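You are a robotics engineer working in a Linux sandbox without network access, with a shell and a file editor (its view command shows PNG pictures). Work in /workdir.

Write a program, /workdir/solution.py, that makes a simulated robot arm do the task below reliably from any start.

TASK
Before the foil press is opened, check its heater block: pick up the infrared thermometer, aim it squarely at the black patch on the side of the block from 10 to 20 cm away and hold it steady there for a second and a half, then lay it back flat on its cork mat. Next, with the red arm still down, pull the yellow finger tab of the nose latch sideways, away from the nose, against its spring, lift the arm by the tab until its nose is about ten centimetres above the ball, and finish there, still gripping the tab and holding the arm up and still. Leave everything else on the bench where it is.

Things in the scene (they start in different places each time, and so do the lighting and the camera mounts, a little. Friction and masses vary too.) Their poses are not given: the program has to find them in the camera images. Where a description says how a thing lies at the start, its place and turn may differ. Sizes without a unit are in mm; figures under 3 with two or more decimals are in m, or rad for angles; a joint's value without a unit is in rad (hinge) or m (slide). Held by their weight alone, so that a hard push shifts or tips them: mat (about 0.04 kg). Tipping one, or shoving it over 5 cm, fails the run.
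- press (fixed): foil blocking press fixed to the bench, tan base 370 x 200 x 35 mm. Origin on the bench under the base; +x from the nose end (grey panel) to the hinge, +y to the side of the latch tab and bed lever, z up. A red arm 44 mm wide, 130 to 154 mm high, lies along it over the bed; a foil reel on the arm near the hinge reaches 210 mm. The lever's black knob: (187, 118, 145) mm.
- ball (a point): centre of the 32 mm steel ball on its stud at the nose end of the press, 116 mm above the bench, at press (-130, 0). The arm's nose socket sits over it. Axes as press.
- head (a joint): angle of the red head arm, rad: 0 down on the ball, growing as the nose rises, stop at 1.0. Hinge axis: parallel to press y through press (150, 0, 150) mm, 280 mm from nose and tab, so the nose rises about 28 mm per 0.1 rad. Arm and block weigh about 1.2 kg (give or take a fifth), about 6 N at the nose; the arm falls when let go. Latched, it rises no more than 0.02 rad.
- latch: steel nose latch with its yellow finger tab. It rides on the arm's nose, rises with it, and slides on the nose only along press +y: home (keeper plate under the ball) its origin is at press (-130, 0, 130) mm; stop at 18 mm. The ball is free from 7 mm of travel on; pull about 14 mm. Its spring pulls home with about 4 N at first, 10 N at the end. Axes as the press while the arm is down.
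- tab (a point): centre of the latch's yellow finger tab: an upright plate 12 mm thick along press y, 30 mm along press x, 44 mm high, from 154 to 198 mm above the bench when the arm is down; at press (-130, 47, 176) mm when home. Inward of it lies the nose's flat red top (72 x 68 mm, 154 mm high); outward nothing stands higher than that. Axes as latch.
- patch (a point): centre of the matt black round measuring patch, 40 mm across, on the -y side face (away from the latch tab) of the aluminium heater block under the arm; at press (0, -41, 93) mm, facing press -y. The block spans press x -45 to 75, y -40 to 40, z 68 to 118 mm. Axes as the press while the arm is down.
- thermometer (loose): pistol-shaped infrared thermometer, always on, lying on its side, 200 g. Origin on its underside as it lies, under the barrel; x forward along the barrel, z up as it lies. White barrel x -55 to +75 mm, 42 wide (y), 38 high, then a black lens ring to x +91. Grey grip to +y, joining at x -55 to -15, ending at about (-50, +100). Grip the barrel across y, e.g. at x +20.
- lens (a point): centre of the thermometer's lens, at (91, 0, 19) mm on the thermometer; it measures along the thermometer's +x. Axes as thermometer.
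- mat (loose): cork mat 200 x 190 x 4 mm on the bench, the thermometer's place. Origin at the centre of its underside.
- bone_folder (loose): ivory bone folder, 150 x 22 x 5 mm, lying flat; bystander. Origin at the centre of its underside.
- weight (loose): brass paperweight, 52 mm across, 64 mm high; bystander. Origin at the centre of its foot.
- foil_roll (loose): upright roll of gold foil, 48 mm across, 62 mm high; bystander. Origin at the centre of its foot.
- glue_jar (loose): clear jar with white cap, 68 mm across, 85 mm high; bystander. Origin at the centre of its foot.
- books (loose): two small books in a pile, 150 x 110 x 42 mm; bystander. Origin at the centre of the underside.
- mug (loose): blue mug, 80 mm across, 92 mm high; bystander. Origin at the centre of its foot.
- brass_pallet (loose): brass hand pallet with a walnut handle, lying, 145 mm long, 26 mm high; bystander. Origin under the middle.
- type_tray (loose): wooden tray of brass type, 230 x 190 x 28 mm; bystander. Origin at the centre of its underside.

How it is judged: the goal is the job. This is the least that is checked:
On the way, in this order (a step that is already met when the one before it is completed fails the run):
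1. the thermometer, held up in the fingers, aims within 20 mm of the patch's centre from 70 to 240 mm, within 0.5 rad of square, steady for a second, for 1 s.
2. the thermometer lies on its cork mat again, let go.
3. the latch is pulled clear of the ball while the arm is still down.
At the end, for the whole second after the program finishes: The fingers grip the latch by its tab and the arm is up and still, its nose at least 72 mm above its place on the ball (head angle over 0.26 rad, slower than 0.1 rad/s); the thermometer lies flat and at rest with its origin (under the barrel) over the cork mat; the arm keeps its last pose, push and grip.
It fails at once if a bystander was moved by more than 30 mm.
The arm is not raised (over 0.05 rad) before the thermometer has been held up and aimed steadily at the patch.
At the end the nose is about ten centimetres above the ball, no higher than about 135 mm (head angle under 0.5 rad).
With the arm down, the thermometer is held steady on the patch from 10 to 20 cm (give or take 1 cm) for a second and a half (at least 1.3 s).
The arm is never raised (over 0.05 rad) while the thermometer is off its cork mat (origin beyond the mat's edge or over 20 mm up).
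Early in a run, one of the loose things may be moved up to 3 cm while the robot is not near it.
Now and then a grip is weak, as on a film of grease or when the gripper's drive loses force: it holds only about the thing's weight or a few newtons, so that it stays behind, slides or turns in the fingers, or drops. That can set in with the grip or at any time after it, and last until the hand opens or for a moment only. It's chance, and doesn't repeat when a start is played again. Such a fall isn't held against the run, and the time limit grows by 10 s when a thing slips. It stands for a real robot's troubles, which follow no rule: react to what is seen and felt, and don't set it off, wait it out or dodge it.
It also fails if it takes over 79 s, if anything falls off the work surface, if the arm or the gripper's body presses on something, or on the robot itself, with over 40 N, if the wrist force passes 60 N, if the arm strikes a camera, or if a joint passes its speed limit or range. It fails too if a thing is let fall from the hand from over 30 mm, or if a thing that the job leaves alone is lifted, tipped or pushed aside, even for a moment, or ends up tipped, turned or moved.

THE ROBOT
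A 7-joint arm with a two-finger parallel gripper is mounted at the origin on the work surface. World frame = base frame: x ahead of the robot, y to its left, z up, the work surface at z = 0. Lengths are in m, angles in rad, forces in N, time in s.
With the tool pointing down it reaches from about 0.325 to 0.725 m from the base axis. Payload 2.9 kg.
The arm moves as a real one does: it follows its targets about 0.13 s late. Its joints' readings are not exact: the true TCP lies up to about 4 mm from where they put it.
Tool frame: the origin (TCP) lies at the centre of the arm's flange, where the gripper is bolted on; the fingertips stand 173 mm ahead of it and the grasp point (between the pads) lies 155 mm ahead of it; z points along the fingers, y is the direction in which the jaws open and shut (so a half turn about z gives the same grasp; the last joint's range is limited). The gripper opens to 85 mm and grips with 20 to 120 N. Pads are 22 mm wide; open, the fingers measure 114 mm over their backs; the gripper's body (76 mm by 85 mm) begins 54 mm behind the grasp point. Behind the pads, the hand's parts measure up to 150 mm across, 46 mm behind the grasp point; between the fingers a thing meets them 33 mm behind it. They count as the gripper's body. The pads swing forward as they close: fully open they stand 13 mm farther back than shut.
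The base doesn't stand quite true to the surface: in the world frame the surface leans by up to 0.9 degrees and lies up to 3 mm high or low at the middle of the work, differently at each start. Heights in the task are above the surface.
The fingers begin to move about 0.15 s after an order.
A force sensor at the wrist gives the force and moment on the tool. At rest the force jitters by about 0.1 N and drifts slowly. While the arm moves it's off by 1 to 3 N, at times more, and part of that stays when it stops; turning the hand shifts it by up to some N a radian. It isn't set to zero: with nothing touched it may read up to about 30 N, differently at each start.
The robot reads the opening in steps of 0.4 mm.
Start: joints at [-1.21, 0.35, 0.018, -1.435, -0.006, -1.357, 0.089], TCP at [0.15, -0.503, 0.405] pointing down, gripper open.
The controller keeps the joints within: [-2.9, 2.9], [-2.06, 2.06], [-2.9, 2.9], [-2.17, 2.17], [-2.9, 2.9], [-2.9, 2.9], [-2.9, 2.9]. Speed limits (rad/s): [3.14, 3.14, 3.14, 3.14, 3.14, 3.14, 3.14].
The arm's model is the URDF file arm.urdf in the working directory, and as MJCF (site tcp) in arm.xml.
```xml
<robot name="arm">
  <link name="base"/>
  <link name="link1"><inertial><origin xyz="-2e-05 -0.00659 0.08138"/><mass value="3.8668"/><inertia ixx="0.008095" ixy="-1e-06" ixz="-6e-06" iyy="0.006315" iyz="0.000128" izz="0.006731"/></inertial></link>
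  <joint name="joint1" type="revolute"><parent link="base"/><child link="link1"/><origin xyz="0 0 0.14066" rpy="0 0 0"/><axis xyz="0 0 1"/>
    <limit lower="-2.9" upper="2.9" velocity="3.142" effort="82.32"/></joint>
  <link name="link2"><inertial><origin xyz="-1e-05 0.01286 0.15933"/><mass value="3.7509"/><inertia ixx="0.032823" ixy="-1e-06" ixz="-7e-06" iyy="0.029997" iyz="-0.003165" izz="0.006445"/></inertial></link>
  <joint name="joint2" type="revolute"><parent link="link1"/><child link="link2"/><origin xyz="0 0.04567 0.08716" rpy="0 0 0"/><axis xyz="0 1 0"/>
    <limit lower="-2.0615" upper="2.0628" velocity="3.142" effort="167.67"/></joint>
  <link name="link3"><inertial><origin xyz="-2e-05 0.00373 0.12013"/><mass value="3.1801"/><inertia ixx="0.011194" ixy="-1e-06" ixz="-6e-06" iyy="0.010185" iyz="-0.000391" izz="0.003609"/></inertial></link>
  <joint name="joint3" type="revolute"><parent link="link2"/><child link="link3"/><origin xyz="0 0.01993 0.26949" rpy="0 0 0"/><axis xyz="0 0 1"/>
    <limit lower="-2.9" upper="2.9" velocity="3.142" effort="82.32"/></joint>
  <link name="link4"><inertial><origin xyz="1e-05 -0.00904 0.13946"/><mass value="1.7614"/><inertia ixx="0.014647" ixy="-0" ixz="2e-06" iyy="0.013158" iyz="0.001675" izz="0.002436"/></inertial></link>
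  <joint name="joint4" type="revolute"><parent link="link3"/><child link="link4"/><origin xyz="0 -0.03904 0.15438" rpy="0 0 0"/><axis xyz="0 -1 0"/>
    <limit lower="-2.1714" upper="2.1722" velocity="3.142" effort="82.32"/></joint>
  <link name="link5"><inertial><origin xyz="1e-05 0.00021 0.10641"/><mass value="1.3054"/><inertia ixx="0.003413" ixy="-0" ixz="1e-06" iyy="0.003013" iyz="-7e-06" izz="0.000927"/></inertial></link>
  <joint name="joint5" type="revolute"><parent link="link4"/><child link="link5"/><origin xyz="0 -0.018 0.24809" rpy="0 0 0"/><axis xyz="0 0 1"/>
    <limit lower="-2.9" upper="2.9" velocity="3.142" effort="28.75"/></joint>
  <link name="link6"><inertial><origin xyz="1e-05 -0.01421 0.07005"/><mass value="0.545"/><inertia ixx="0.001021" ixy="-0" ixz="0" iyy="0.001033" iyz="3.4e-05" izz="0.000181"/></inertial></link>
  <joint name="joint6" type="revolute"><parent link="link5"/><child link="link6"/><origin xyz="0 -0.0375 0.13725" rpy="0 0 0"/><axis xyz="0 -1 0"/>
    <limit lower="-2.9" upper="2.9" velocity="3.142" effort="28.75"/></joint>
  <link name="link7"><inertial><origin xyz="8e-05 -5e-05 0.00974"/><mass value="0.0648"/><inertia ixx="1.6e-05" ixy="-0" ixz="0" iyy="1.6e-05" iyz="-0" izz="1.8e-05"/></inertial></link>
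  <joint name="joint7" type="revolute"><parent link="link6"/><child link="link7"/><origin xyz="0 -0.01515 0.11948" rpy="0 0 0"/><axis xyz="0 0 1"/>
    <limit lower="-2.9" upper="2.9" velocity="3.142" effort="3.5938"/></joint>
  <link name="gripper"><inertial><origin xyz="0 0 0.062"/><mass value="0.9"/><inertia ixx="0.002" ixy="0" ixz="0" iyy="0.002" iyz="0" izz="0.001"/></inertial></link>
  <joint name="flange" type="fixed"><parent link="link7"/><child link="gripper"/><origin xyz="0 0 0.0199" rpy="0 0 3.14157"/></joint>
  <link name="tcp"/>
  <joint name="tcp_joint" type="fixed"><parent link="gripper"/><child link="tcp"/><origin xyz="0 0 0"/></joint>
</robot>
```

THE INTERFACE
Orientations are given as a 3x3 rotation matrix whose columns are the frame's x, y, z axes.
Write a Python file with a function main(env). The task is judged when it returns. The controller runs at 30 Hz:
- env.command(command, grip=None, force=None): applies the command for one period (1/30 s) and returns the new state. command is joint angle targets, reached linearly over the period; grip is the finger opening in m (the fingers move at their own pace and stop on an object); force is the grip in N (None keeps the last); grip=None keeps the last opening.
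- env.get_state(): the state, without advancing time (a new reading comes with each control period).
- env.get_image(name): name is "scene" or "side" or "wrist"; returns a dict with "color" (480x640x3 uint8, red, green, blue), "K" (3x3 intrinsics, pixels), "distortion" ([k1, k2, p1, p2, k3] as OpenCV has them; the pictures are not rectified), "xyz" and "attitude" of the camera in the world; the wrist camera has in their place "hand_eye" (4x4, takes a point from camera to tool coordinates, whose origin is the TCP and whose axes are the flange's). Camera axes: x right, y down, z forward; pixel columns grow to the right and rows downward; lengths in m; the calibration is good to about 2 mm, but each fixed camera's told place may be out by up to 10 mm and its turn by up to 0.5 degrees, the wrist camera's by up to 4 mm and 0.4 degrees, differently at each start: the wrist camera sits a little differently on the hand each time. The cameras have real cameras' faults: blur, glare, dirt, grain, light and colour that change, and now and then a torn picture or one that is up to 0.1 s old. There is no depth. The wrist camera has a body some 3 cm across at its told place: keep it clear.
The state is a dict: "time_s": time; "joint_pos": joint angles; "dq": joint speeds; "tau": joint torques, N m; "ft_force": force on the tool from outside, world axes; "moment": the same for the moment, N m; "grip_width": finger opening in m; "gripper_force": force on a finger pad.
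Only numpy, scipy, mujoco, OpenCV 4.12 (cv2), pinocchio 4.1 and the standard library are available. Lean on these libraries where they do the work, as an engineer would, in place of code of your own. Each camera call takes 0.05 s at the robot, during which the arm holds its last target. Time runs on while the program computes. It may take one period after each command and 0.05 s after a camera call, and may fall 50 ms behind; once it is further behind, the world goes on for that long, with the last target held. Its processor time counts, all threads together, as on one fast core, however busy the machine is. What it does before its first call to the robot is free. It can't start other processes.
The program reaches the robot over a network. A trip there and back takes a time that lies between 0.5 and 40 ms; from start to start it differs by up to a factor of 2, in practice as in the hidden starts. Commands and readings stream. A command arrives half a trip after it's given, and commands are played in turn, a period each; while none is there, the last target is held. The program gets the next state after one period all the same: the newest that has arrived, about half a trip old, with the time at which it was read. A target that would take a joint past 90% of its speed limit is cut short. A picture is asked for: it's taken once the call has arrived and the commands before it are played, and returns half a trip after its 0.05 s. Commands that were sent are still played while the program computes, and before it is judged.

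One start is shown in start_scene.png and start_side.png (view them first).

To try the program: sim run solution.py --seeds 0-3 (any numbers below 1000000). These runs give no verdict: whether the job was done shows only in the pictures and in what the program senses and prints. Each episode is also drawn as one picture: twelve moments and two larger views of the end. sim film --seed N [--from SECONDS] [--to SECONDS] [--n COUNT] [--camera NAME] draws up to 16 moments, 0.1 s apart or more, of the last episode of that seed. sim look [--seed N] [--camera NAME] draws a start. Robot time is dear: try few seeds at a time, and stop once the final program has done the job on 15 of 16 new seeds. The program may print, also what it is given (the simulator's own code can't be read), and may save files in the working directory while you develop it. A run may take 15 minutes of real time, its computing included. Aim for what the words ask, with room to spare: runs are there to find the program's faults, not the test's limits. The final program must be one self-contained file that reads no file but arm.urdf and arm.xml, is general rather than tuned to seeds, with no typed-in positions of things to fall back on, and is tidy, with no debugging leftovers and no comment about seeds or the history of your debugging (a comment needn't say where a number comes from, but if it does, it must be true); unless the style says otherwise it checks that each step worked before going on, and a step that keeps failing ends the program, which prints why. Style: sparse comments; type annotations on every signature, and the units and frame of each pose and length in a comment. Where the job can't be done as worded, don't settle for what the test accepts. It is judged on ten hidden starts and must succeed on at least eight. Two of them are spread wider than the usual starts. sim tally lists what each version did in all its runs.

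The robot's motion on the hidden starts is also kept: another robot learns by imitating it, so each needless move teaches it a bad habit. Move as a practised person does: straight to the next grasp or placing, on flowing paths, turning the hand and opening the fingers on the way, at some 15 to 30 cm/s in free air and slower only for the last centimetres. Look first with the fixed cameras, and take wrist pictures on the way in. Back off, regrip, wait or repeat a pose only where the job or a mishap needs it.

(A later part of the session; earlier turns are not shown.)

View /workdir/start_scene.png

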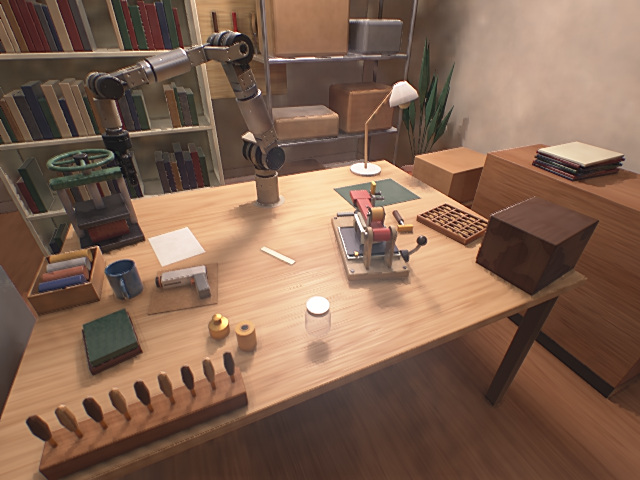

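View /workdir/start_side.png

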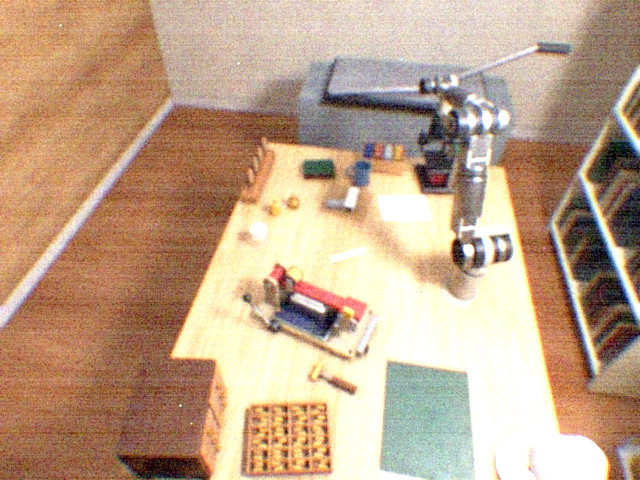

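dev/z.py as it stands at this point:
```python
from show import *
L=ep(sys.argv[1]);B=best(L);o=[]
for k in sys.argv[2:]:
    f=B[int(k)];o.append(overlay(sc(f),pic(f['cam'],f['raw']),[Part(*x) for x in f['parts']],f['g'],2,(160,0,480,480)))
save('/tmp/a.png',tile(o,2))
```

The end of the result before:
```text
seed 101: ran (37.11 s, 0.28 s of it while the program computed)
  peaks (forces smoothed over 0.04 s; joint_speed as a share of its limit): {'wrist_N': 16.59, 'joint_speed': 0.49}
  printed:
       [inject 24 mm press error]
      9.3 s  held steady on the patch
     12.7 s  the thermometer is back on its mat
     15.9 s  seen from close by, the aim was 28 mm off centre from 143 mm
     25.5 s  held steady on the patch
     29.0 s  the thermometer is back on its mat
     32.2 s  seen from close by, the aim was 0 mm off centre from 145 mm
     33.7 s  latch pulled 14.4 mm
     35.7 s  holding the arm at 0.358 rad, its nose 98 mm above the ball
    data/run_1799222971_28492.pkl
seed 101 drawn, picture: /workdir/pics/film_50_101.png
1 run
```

```bash
cd /workdir; cat dev/p1_vision.py dev/p2_task.py > solution.py; awk 'length>100{print FILENAME": "FNR}' solution.py; grep -n -i -E "seed|debug|todo|pickle|open\(" solution.py; sed -n '/^# -* the job/,/def shoot/p;/def aim_pose/,/def lies_on_mat/p;/def raise_head/,$p' solution.py
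```

```text
598:    def open(self, opening: float) -> None:
993:        arm.open(0.07)
1008:        arm.open(0.085)
1167:        arm.open(TAB_OPENING)
# ---------------------------------------------------------------- the job

BENCH = pose((0.5, 0, 0))  # middle of the arm's working area, in the world frame
MAT_TOP = 0.004  # m above the bench
FLAT, ASKEW = 0.01, 0.04  # rad of tilt: lying on the mat, and perhaps across its edge
BARREL_GRIP = pose((0.016, 0, 0.022))  # where the pads hold it, in the thermometer's frame
BARREL_WIDTH = 0.042  # m
LENS = pose((0.091, 0, 0.019))  # in the thermometer's frame
PATCH = pose((0, -0.041, 0.093), (0, 0, np.pi / 2))  # in the press frame; x points into the block
AIM_RANGE, AIM_TOLERANCE, AIM_TIME = 0.145, 0.016, 1.7  # m, m, s
TAB_GRIP = pose((0, 0.001, 0.003))  # in the latch frame; outward, as the latch yields that way
TAB_WIDTH, TAB_OPENING, PULL = 0.012, 0.06, 0.014  # m
HEAD_ANGLE = 0.37  # rad: less the robot's sag, this puts the nose 0.1 m above the ball
ATTEMPTS = 4


def sweep(start: Array, end: Array) -> float:
    """How far (m) the thermometer's ends move over the bench between two hand poses (world)."""
    return np.linalg.norm(end[:2, 3] - start[:2, 3]) + 0.1 * abs(hand_yaw(end) - hand_yaw(start))


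def carry_height(start: Array, end: Array) -> float:
    """Hand height (m, world): level with the patch for a short way, over the mug for a long one."""
    return float(np.interp(sweep(start, end), (0.1, 0.25), (0.096, 0.14)))


class Job:
    """The steps of the job. Each checks its own result and raises Mishap if it went wrong."""

    def __init__(self, env: Any) -> None:
        self.env = env
        self.scene = Scene()
        self.arm = Arm(env)
        self.lenses: dict[str, tuple[Array, Array]] = {}
        self.thermometer = THERMOMETER
        self.lean = FLAT  # rad, how far from flat the thermometer is expected to lie
        self.home: Array | None = None  # the thermometer's place on the mat, in the world frame
        self.baseline: Picture | None = None  # the thermometer as gripped, while it is held
        self.beam = np.eye(4)  # the lens while it was held on the patch, in the world frame

        self.scene.put("bench", "world", BENCH, (0, 0, 0.003), (0.008, 0.008, 0))
        for name in ("press", "thermometer"):  # placed by the survey
            self.scene.put(name, "bench", np.eye(4), 0, 0)
        self.scene.put("head", "press", HINGE, 0, 0)
        self.scene.put("latch", "head", inverse(HINGE) @ TAB, 0, 0)

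    def say(self, text: str) -> None:
        print(f"{self.arm.time:5.1f} s  {text}")

    # ------------------------------------------------------------ looking

    def shoot(self, camera: str) -> Picture:
    def aim_pose(self, held: Array) -> Array:
        """Hand pose (world) that aims a thermometer sitting at `held` (hand frame) at the patch."""
        return self.scene.world("press") @ PATCH @ pose((-AIM_RANGE, 0, 0)) @ inverse(held @ LENS)

    def aim_taken(self) -> tuple[float, float]:
        """The lens's range and its spot's distance from the patch's centre (m), as now believed."""
        lens = inverse(self.scene.world("press") @ PATCH) @ self.beam
        spot = lens[:3, 3] - lens[:3, 0] * lens[0, 3] / lens[0, 0]
        return -lens[0, 3], float(np.linalg.norm(spot))

    def measure(self) -> None:
        """Carry the thermometer to the patch and hold it there."""
        arm = self.arm
        aim = self.aim_pose(self.held())
        via = [np.r_[p[:2, 3], carry_height(arm.target, aim)] for p in (arm.target, aim)]
        checked = False
        for _ in arm.travel(via, lambda: aim, 0.07):
            self.check_barrel()
            if not checked and arm.hand[2, 3] > 0.06:
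                checked = True
                self.check_seat()
        arm.settle(0.001)
        end = arm.time + AIM_TIME
        while arm.time < end:
            arm.wait(min(0.4, end - arm.time))
            self.check_seat()
        self.beam = arm.hand @ self.held() @ LENS
        _, miss = self.aim_taken()
        if miss > AIM_TOLERANCE / 2:
            raise Mishap(f"the hand stands {miss / MM:.0f} mm off its aim")
        self.say("held steady on the patch")

    def aim_confirmed(self) -> bool:
        """Judge the aim again by the wrist camera's close view of the press."""
        if not any(self.sight_press(False) for _ in range(3)):
            self.say("no close view of the press; going by the pictures on the way in")
        distance, miss = self.aim_taken()
        self.say(f"seen from close by, the aim was {miss / MM:.0f} mm off centre "
                 f"from {distance / MM:.0f} mm")
        return miss < AIM_TOLERANCE and 0.11 < distance < 0.19

    def set_down_poses(self) -> tuple[Array, Array]:
        """Hand poses (world) at which the thermometer first touches its place, and lies flat."""
        held = self.held()
        square = DOWN @ pose(turn=(0, 0, 0 if held[0, 0] > 0 else np.pi))
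        pinch = inverse(held)[:3, 3]
        flat = self.home @ pose((*pinch[:2], max(pinch[2], 0.018) + 0.001)) @ inverse(square)
        end = np.array([-0.055 if self.droop() > 0 else 0.075, 0, 0])
        touch = flat.copy()
        if abs(self.droop()) > 0.06:
            touch[:3, 3] += carry(self.home, end) - carry(flat @ held, end)
        return touch, flat

    def lay_back(self) -> None:
        arm = self.arm
        touch, flat = self.set_down_poses()
        height = carry_height(arm.target, touch) + touch[2, 3] - flat[2, 3]
        via = arm.arch(touch, height) if sweep(arm.target, touch) > 0.06 else []
        checked, left = False, np.inf
        try:
            for left in arm.travel(via, lambda: touch, 0.04):
                self.check_barrel()
                if not checked and left < 0.07:
                    checked = True
                    if not self.sits_as_gripped():
                        touch, flat = self.set_down_poses()
            if touch[2, 3] > flat[2, 3]:
                arm.move(flat, 0.06, PUSH)  # the mat turns it flat between the pads
            arm.settle(0.001)
        except Blocked:
            if left > 0.04:
                raise
        self.baseline, self.lean = None, FLAT
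        arm.open(0.07)
        self.scene.put("thermometer", "bench", inverse(self.scene.world("bench")) @ self.home, 0, 0)
        if not (any(self.sight_thermometer(afresh) for afresh in (False, True))
                and self.lies_on_mat()):
            raise Mishap("the thermometer isn't lying where it was put")

    def lies_on_mat(self) -> bool:
    def raise_head(self) -> None:
        for attempt in range(ATTEMPTS):
            try:
                if attempt:
                    self.return_to_tab()
                self.arm.start_closing()
                self.arm.finish_closing(TAB_WIDTH)
                self.pull_latch()
                self.swing(HEAD_ANGLE - self.head_angle())
                self.confirm_raised()
                return
            except Mishap as mishap:
                self.say(str(mishap))
        raise Failure("lifting the arm by its tab keeps going wrong")

    def run(self) -> None:
        self.survey()
        for _ in range(3):
            self.check_heater()
            self.reach_tab()
            if self.aim_confirmed():
                self.raise_head()
                return
            self.arm.move(pose(0.1 * UP) @ self.arm.target)
        raise Failure("the aim at the patch keeps being off")


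def main(env: Any) -> None:
    job = Job(env)
    try:
        job.run()
    except (Failure, Mishap) as reason:
        job.say(f"giving up: {reason}")
```

```bash
cd /workdir; sim run solution.py --seeds 200-203
```

```text
seed 200: ran (19.98 s, 0.25 s of it while the program computed)
  peaks (forces smoothed over 0.04 s; joint_speed as a share of its limit): {'wrist_N': 21.01, 'joint_speed': 0.33}
  printed:
      8.5 s  held steady on the patch
     11.3 s  the thermometer is back on its mat
     15.2 s  seen from close by, the aim was 4 mm off centre from 140 mm
     16.6 s  latch pulled 13.4 mm
     18.6 s  holding the arm at 0.352 rad, its nose 96 mm above the ball
seed 201: ran (19.25 s, 0.33 s of it while the program computed)
  peaks (forces smoothed over 0.04 s; joint_speed as a share of its limit): {'wrist_N': 21.02, 'joint_speed': 0.28}
  printed:
      8.1 s  held steady on the patch
     10.7 s  the thermometer is back on its mat
     14.3 s  seen from close by, the aim was 6 mm off centre from 140 mm
     15.9 s  latch pulled 13.9 mm
     17.9 s  holding the arm at 0.365 rad, its nose 100 mm above the ball
seed 202: ran (19.74 s, 0.18 s of it while the program computed)
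  peaks (forces smoothed over 0.04 s; joint_speed as a share of its limit): {'wrist_N': 21.88, 'joint_speed': 0.25}
  printed:
      8.5 s  held steady on the patch
     11.1 s  the thermometer is back on its mat
     14.9 s  seen from close by, the aim was 6 mm off centre from 144 mm
     16.4 s  latch pulled 13.7 mm
     18.4 s  holding the arm at 0.361 rad, its nose 99 mm above the ball
seed 203: ran (21.87 s, 0.33 s of it while the program computed)
  peaks (forces smoothed over 0.04 s; joint_speed as a share of its limit): {'wrist_N': 20.36, 'joint_speed': 0.53}
  printed:
      9.5 s  held steady on the patch
     13.2 s  the thermometer is back on its mat
     17.0 s  seen from close by, the aim was 5 mm off centre from 139 mm
     18.5 s  latch pulled 14.0 mm
     20.6 s  holding the arm at 0.361 rad, its nose 99 mm above the ball
seed 200 drawn, picture: /workdir/pics/film_54_200.png
seed 201 drawn, picture: /workdir/pics/film_54_201.png
seed 202 drawn, picture: /workdir/pics/film_54_202.png
seed 203 drawn, picture: /workdir/pics/film_54_203.png
4 run
```

View /workdir/pics/film_54_200.png

```bash
cd /workdir; sim run solution.py --seeds 204-207
```

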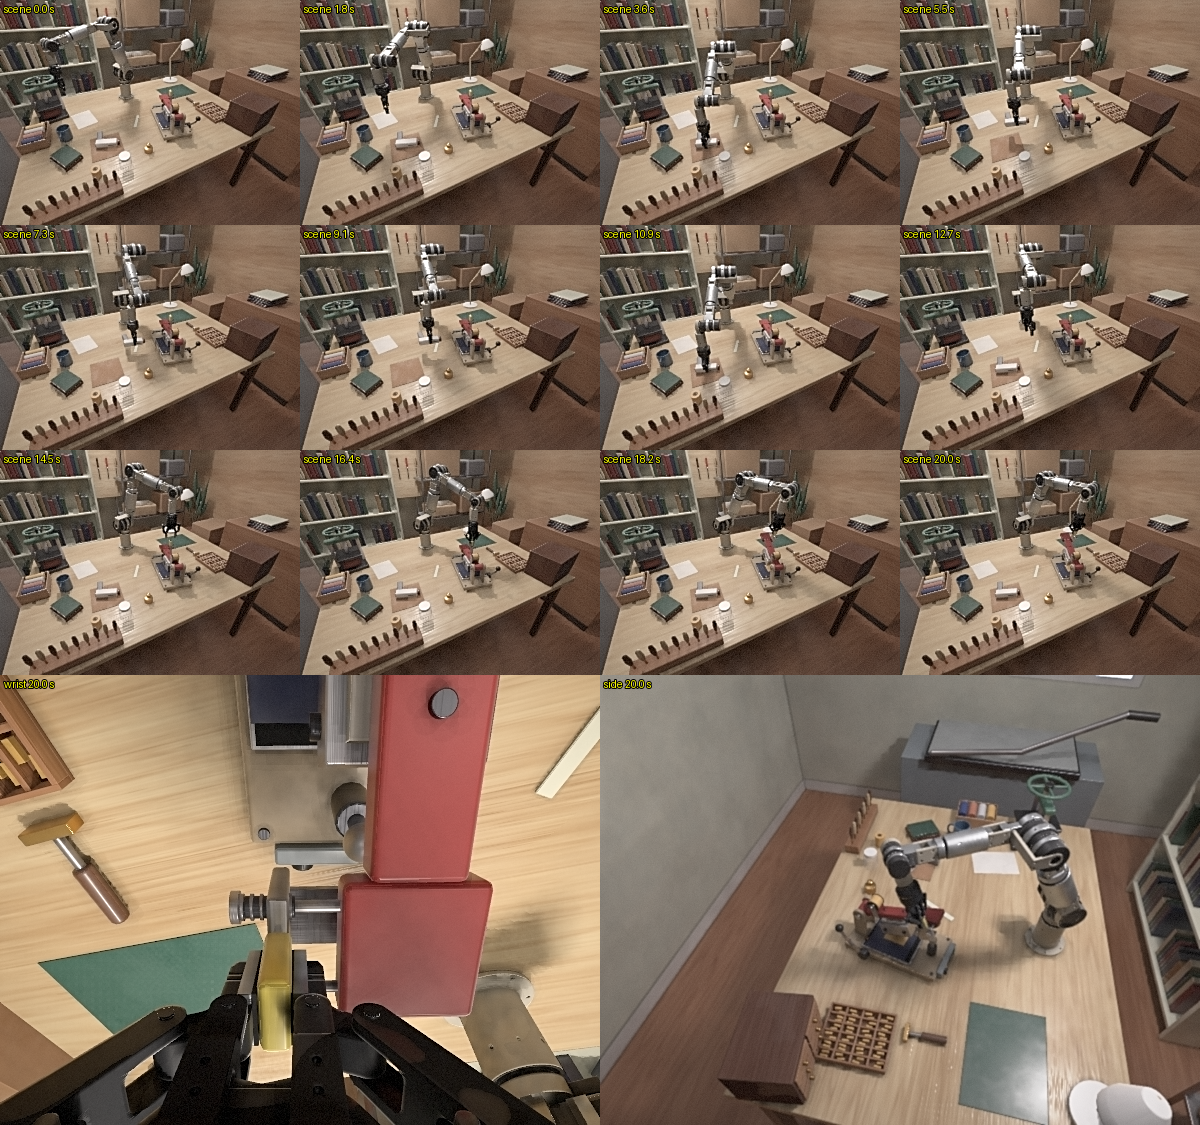

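```text
seed 204: ran (23.65 s, 0.2 s of it while the program computed)
  peaks (forces smoothed over 0.04 s; joint_speed as a share of its limit): {'wrist_N': 23.2, 'joint_speed': 0.48}
  printed:
     10.1 s  held steady on the patch
     15.1 s  the thermometer is back on its mat
     18.8 s  seen from close by, the aim was 5 mm off centre from 143 mm
     20.3 s  latch pulled 13.5 mm
     22.4 s  holding the arm at 0.362 rad, its nose 99 mm above the ball
seed 205: ran (20.01 s, 0.34 s of it while the program computed)
  peaks (forces smoothed over 0.04 s; joint_speed as a share of its limit): {'wrist_N': 20.76, 'joint_speed': 0.46}
  printed:
      8.3 s  held steady on the patch
     11.1 s  the thermometer is back on its mat
     15.1 s  seen from close by, the aim was 2 mm off centre from 139 mm
     16.6 s  latch pulled 13.8 mm
     18.6 s  holding the arm at 0.356 rad, its nose 98 mm above the ball
seed 206: ran (19.88 s, 0.19 s of it while the program computed)
  peaks (forces smoothed over 0.04 s; joint_speed as a share of its limit): {'wrist_N': 22.0, 'joint_speed': 0.53}
  printed:
      8.5 s  held steady on the patch
     11.4 s  the thermometer is back on its mat
     15.1 s  seen from close by, the aim was 6 mm off centre from 143 mm
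     16.5 s  latch pulled 13.3 mm
     18.6 s  holding the arm at 0.352 rad, its nose 97 mm above the ball
seed 207: ran (20.21 s, 0.28 s of it while the program computed)
  peaks (forces smoothed over 0.04 s; joint_speed as a share of its limit): {'wrist_N': 21.54, 'joint_speed': 0.34}
  printed:
      8.1 s  held steady on the patch
     11.3 s  the thermometer is back on its mat
     15.4 s  seen from close by, the aim was 5 mm off centre from 142 mm
     16.9 s  latch pulled 14.4 mm
     18.9 s  holding the arm at 0.357 rad, its nose 98 mm above the ball
seed 204 drawn, picture: /workdir/pics/film_58_204.png
seed 205 drawn, picture: /workdir/pics/film_58_205.png
seed 206 drawn, picture: /workdir/pics/film_58_206.png
seed 207 drawn, picture: /workdir/pics/film_58_207.png
4 run
```

```bash
cd /workdir; sim run solution.py --seeds 208-211
```

```text
seed 208: ran (19.97 s, 0.28 s of it while the program computed)
  peaks (forces smoothed over 0.04 s; joint_speed as a share of its limit): {'wrist_N': 24.53, 'joint_speed': 0.51}
  printed:
      8.7 s  held steady on the patch
     11.4 s  the thermometer is back on its mat
     15.1 s  seen from close by, the aim was 6 mm off centre from 138 mm
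     16.6 s  latch pulled 14.0 mm
     18.6 s  holding the arm at 0.363 rad, its nose 99 mm above the ball
seed 209: ran (20.37 s, 0.29 s of it while the program computed)
  peaks (forces smoothed over 0.04 s; joint_speed as a share of its limit): {'wrist_N': 19.11, 'joint_speed': 0.58}
  printed:
      8.8 s  held steady on the patch
     11.7 s  the thermometer is back on its mat
     15.6 s  seen from close by, the aim was 5 mm off centre from 141 mm
     16.9 s  latch pulled 13.6 mm
     19.0 s  holding the arm at 0.361 rad, its nose 99 mm above the ball
seed 210: ran (19.17 s, 0.33 s of it while the program computed)
  peaks (forces smoothed over 0.04 s; joint_speed as a share of its limit): {'wrist_N': 18.43, 'joint_speed': 0.32}
  printed:
      8.1 s  held steady on the patch
     10.6 s  the thermometer is back on its mat
     14.3 s  seen from close by, the aim was 4 mm off centre from 143 mm
     15.7 s  latch pulled 13.7 mm
     17.8 s  holding the arm at 0.361 rad, its nose 99 mm above the ball
seed 211: ran (18.45 s, 0.29 s of it while the program computed)
  peaks (forces smoothed over 0.04 s; joint_speed as a share of its limit): {'wrist_N': 18.46, 'joint_speed': 0.38}
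  printed:
      7.8 s  held steady on the patch
     10.1 s  the thermometer is back on its mat
     13.5 s  seen from close by, the aim was 2 mm off centre from 144 mm
     15.0 s  latch pulled 13.5 mm
     17.1 s  holding the arm at 0.357 rad, its nose 98 mm above the ball
seed 208 drawn, picture: /workdir/pics/film_62_208.png
seed 209 drawn, picture: /workdir/pics/film_62_209.png
seed 210 drawn, picture: /workdir/pics/film_62_210.png
seed 211 drawn, picture: /workdir/pics/film_62_211.png
4 run
```

```bash
cd /workdir; sim run solution.py --seeds 212-215; sim tally | tail -6
```

```text
seed 212: ran (22.71 s, 0.22 s of it while the program computed)
  peaks (forces smoothed over 0.04 s; joint_speed as a share of its limit): {'wrist_N': 13.04, 'joint_speed': 0.58}
  printed:
      4.2 s  the thermometer slipped out of the fingers
     11.3 s  held steady on the patch
     14.2 s  the thermometer is back on its mat
     17.9 s  seen from close by, the aim was 8 mm off centre from 142 mm
     19.3 s  latch pulled 14.0 mm
     21.4 s  holding the arm at 0.359 rad, its nose 98 mm above the ball
seed 213: ran (20.02 s, 0.3 s of it while the program computed)
  peaks (forces smoothed over 0.04 s; joint_speed as a share of its limit): {'wrist_N': 19.57, 'joint_speed': 0.32}
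  printed:
      8.4 s  held steady on the patch
     11.2 s  the thermometer is back on its mat
     15.2 s  seen from close by, the aim was 5 mm off centre from 144 mm
     16.6 s  latch pulled 13.9 mm
     18.7 s  holding the arm at 0.360 rad, its nose 99 mm above the ball
seed 214: ran (19.38 s, 0.32 s of it while the program computed)
  peaks (forces smoothed over 0.04 s; joint_speed as a share of its limit): {'wrist_N': 15.34, 'joint_speed': 0.5}
  printed:
      7.9 s  held steady on the patch
     10.6 s  the thermometer is back on its mat
     14.4 s  seen from close by, the aim was 7 mm off centre from 143 mm
     15.9 s  latch pulled 14.0 mm
     18.0 s  holding the arm at 0.358 rad, its nose 98 mm above the ball
seed 215: ran (20.5 s, 0.27 s of it while the program computed)
  peaks (forces smoothed over 0.04 s; joint_speed as a share of its limit): {'wrist_N': 18.82, 'joint_speed': 0.36}
  printed:
      8.4 s  held steady on the patch
     11.4 s  the thermometer is back on its mat
     15.5 s  seen from close by, the aim was 9 mm off centre from 142 mm
     17.1 s  latch pulled 13.6 mm
     19.1 s  holding the arm at 0.362 rad, its nose 99 mm above the ball
seed 212 drawn, picture: /workdir/pics/film_66_212.png
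seed 213 drawn, picture: /workdir/pics/film_66_213.png
seed 214 drawn, picture: /workdir/pics/film_66_214.png
seed 215 drawn, picture: /workdir/pics/film_66_215.png
4 run
version 12, dev/traced.py: 1 runs, on seeds 14; peak wrist force 20 N, highest fall 69 mm, largest shift of a thing to be left alone 0 mm
version 13, dev/traced.py: 1 runs, on seeds 14; peak wrist force 19 N, highest fall 69 mm, largest shift of a thing to be left alone 0 mm
version 14, dev/traced.py: 1 runs, on seeds 4; peak wrist force 22 N, highest fall 1 mm, largest shift of a thing to be left alone 0 mm
version 15, dev/traced.py: 4 runs, on seeds 100-103; peak wrist force 25 N, highest fall 0 mm, largest shift of a thing to be left alone 0 mm
version 16, dev/traced.py: 1 runs, on seeds 101; peak wrist force 17 N, highest fall 0 mm, largest shift of a thing to be left alone 0 mm
version 17, solution.py as it stands: 16 runs, on seeds 200-215; peak wrist force 24 N, highest fall 0 mm, largest shift of a thing to be left alone 0 mm
```

```bash
cd /workdir; sim film --seed 212 --from 3.2 --to 7.6 --n 12 --camera wrist; python - <<'P'
import cv2,glob,numpy as np
o=[]
for s in range(200,216):
    im=cv2.imread(sorted(glob.glob('/workdir/pics/film_*_%d.png'%s))[-1])
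    t=np.hstack([im[450:675,900:1200],cv2.resize(im[675:,:600],(300,225),interpolation=cv2.INTER_AREA)])
    cv2.putText(t,str(s),(240,215),0,.8,(0,255,255),2);o.append(t)
o+=[o[0]*0]*2
cv2.imwrite('/tmp/a.png',np.vstack([np.hstack(o[i:i+3]) for i in range(0,18,3)]))
P
ls -t pics | head -1
```

View /tmp/a.png

```text
picture: /workdir/pics/part_3_212.png
part_3_212.png
```

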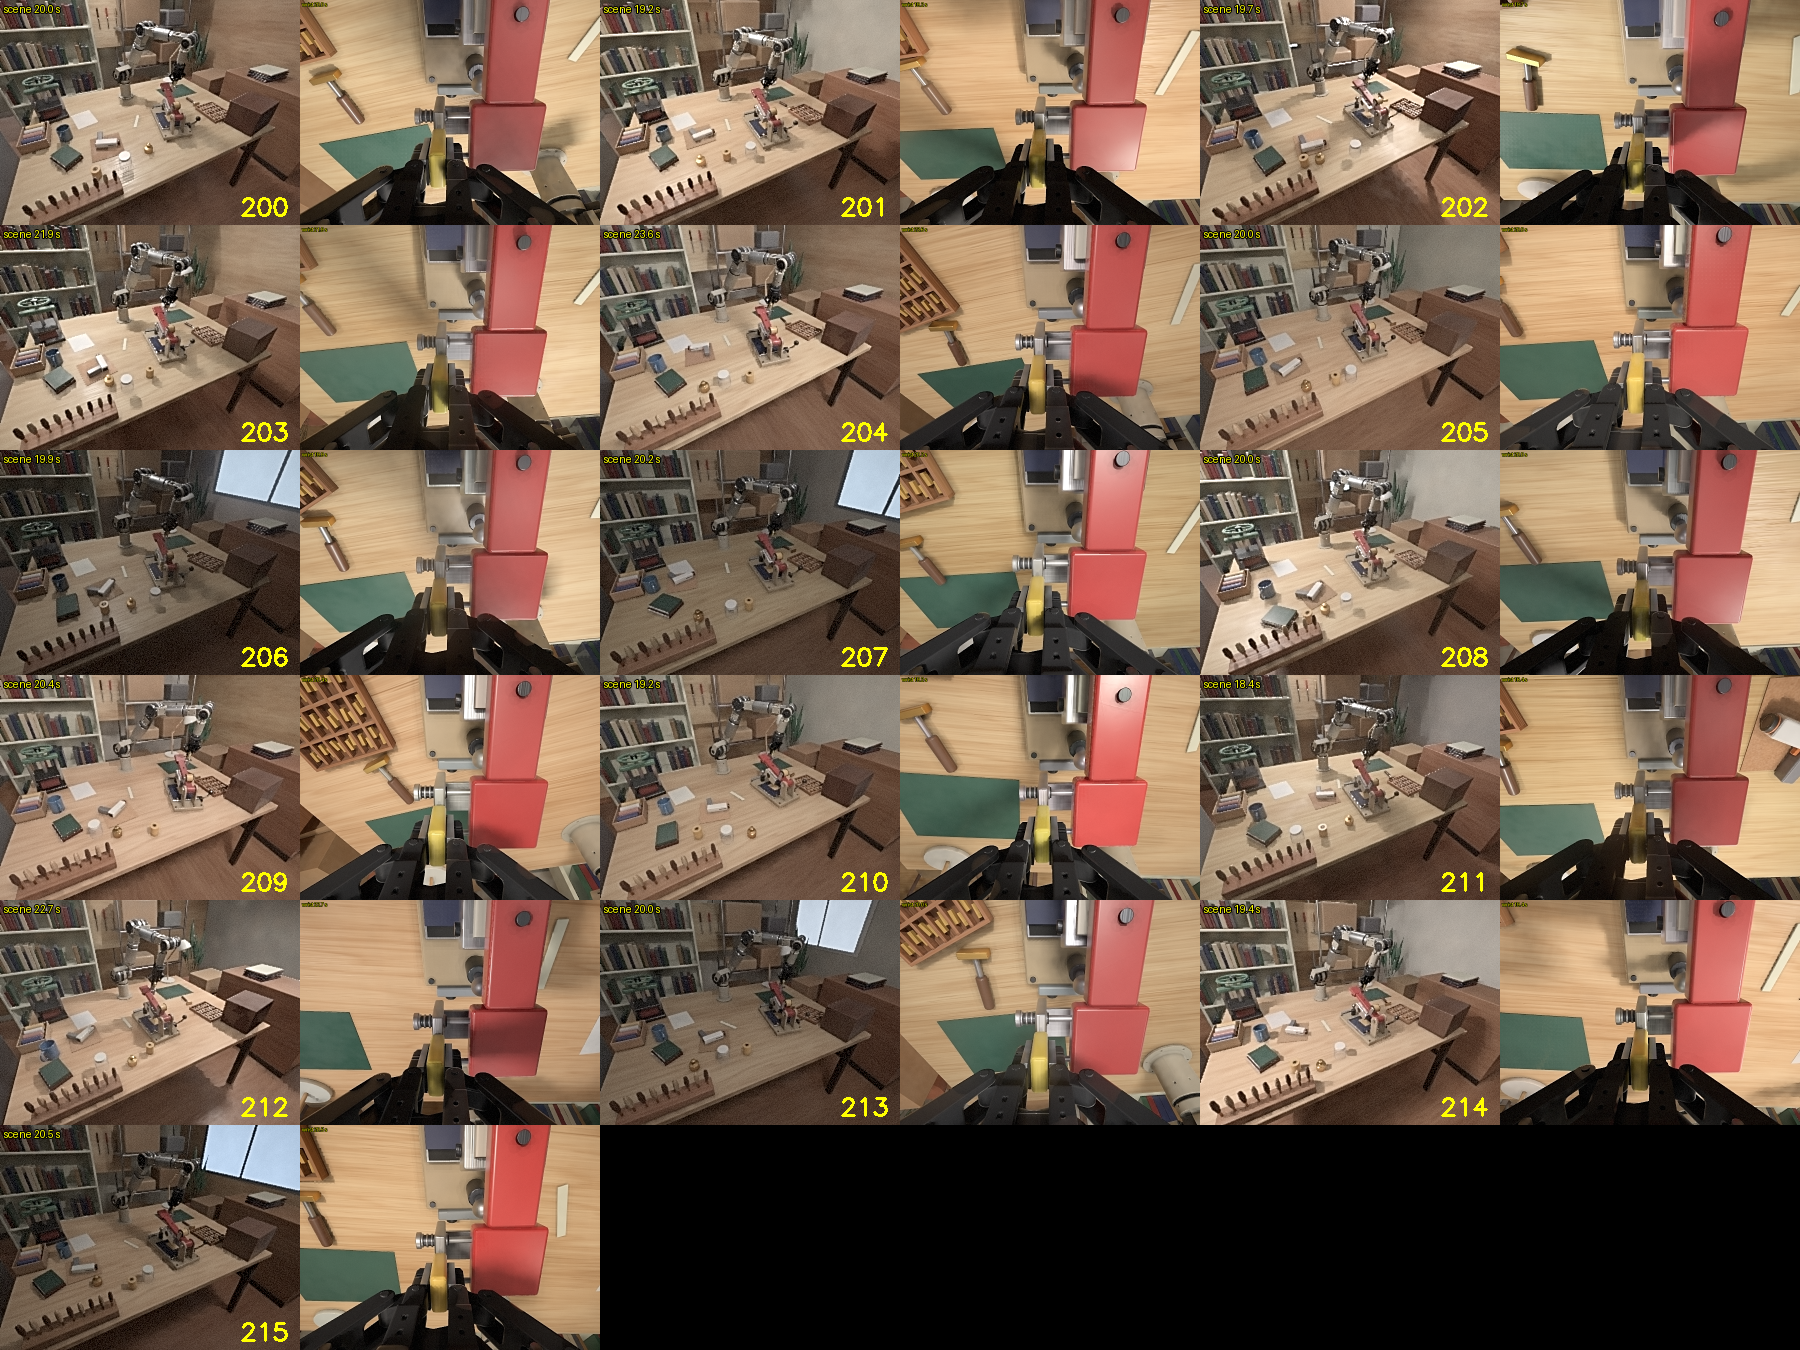

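View /workdir/pics/part_3_212.png

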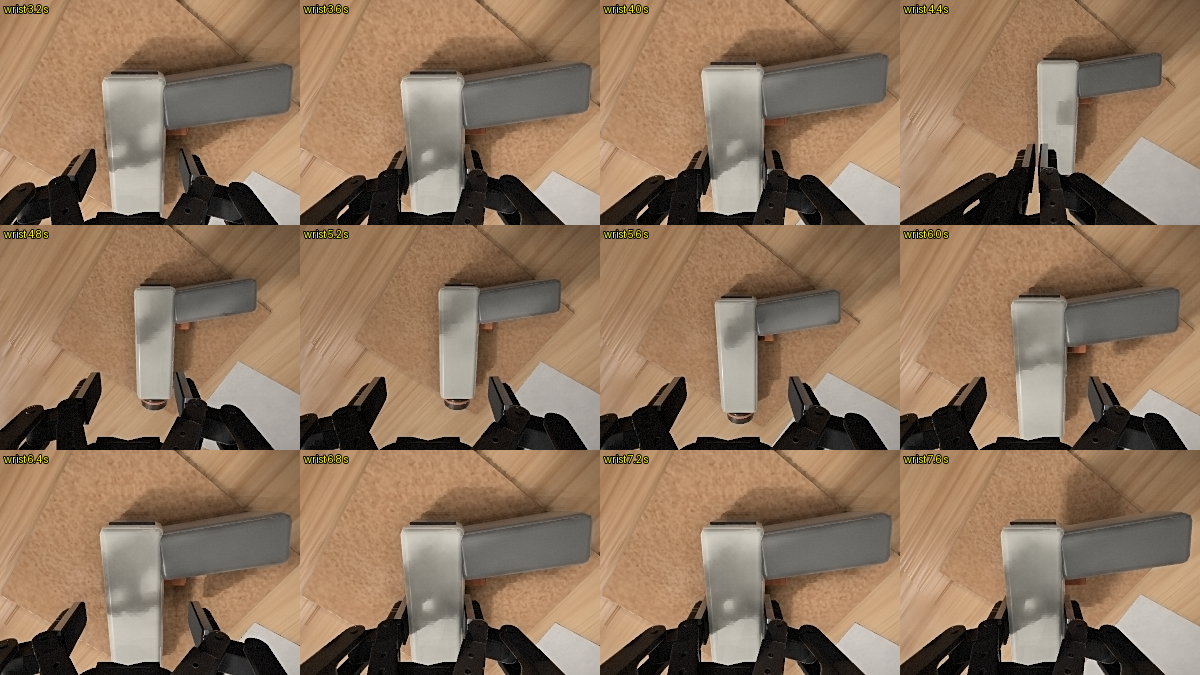

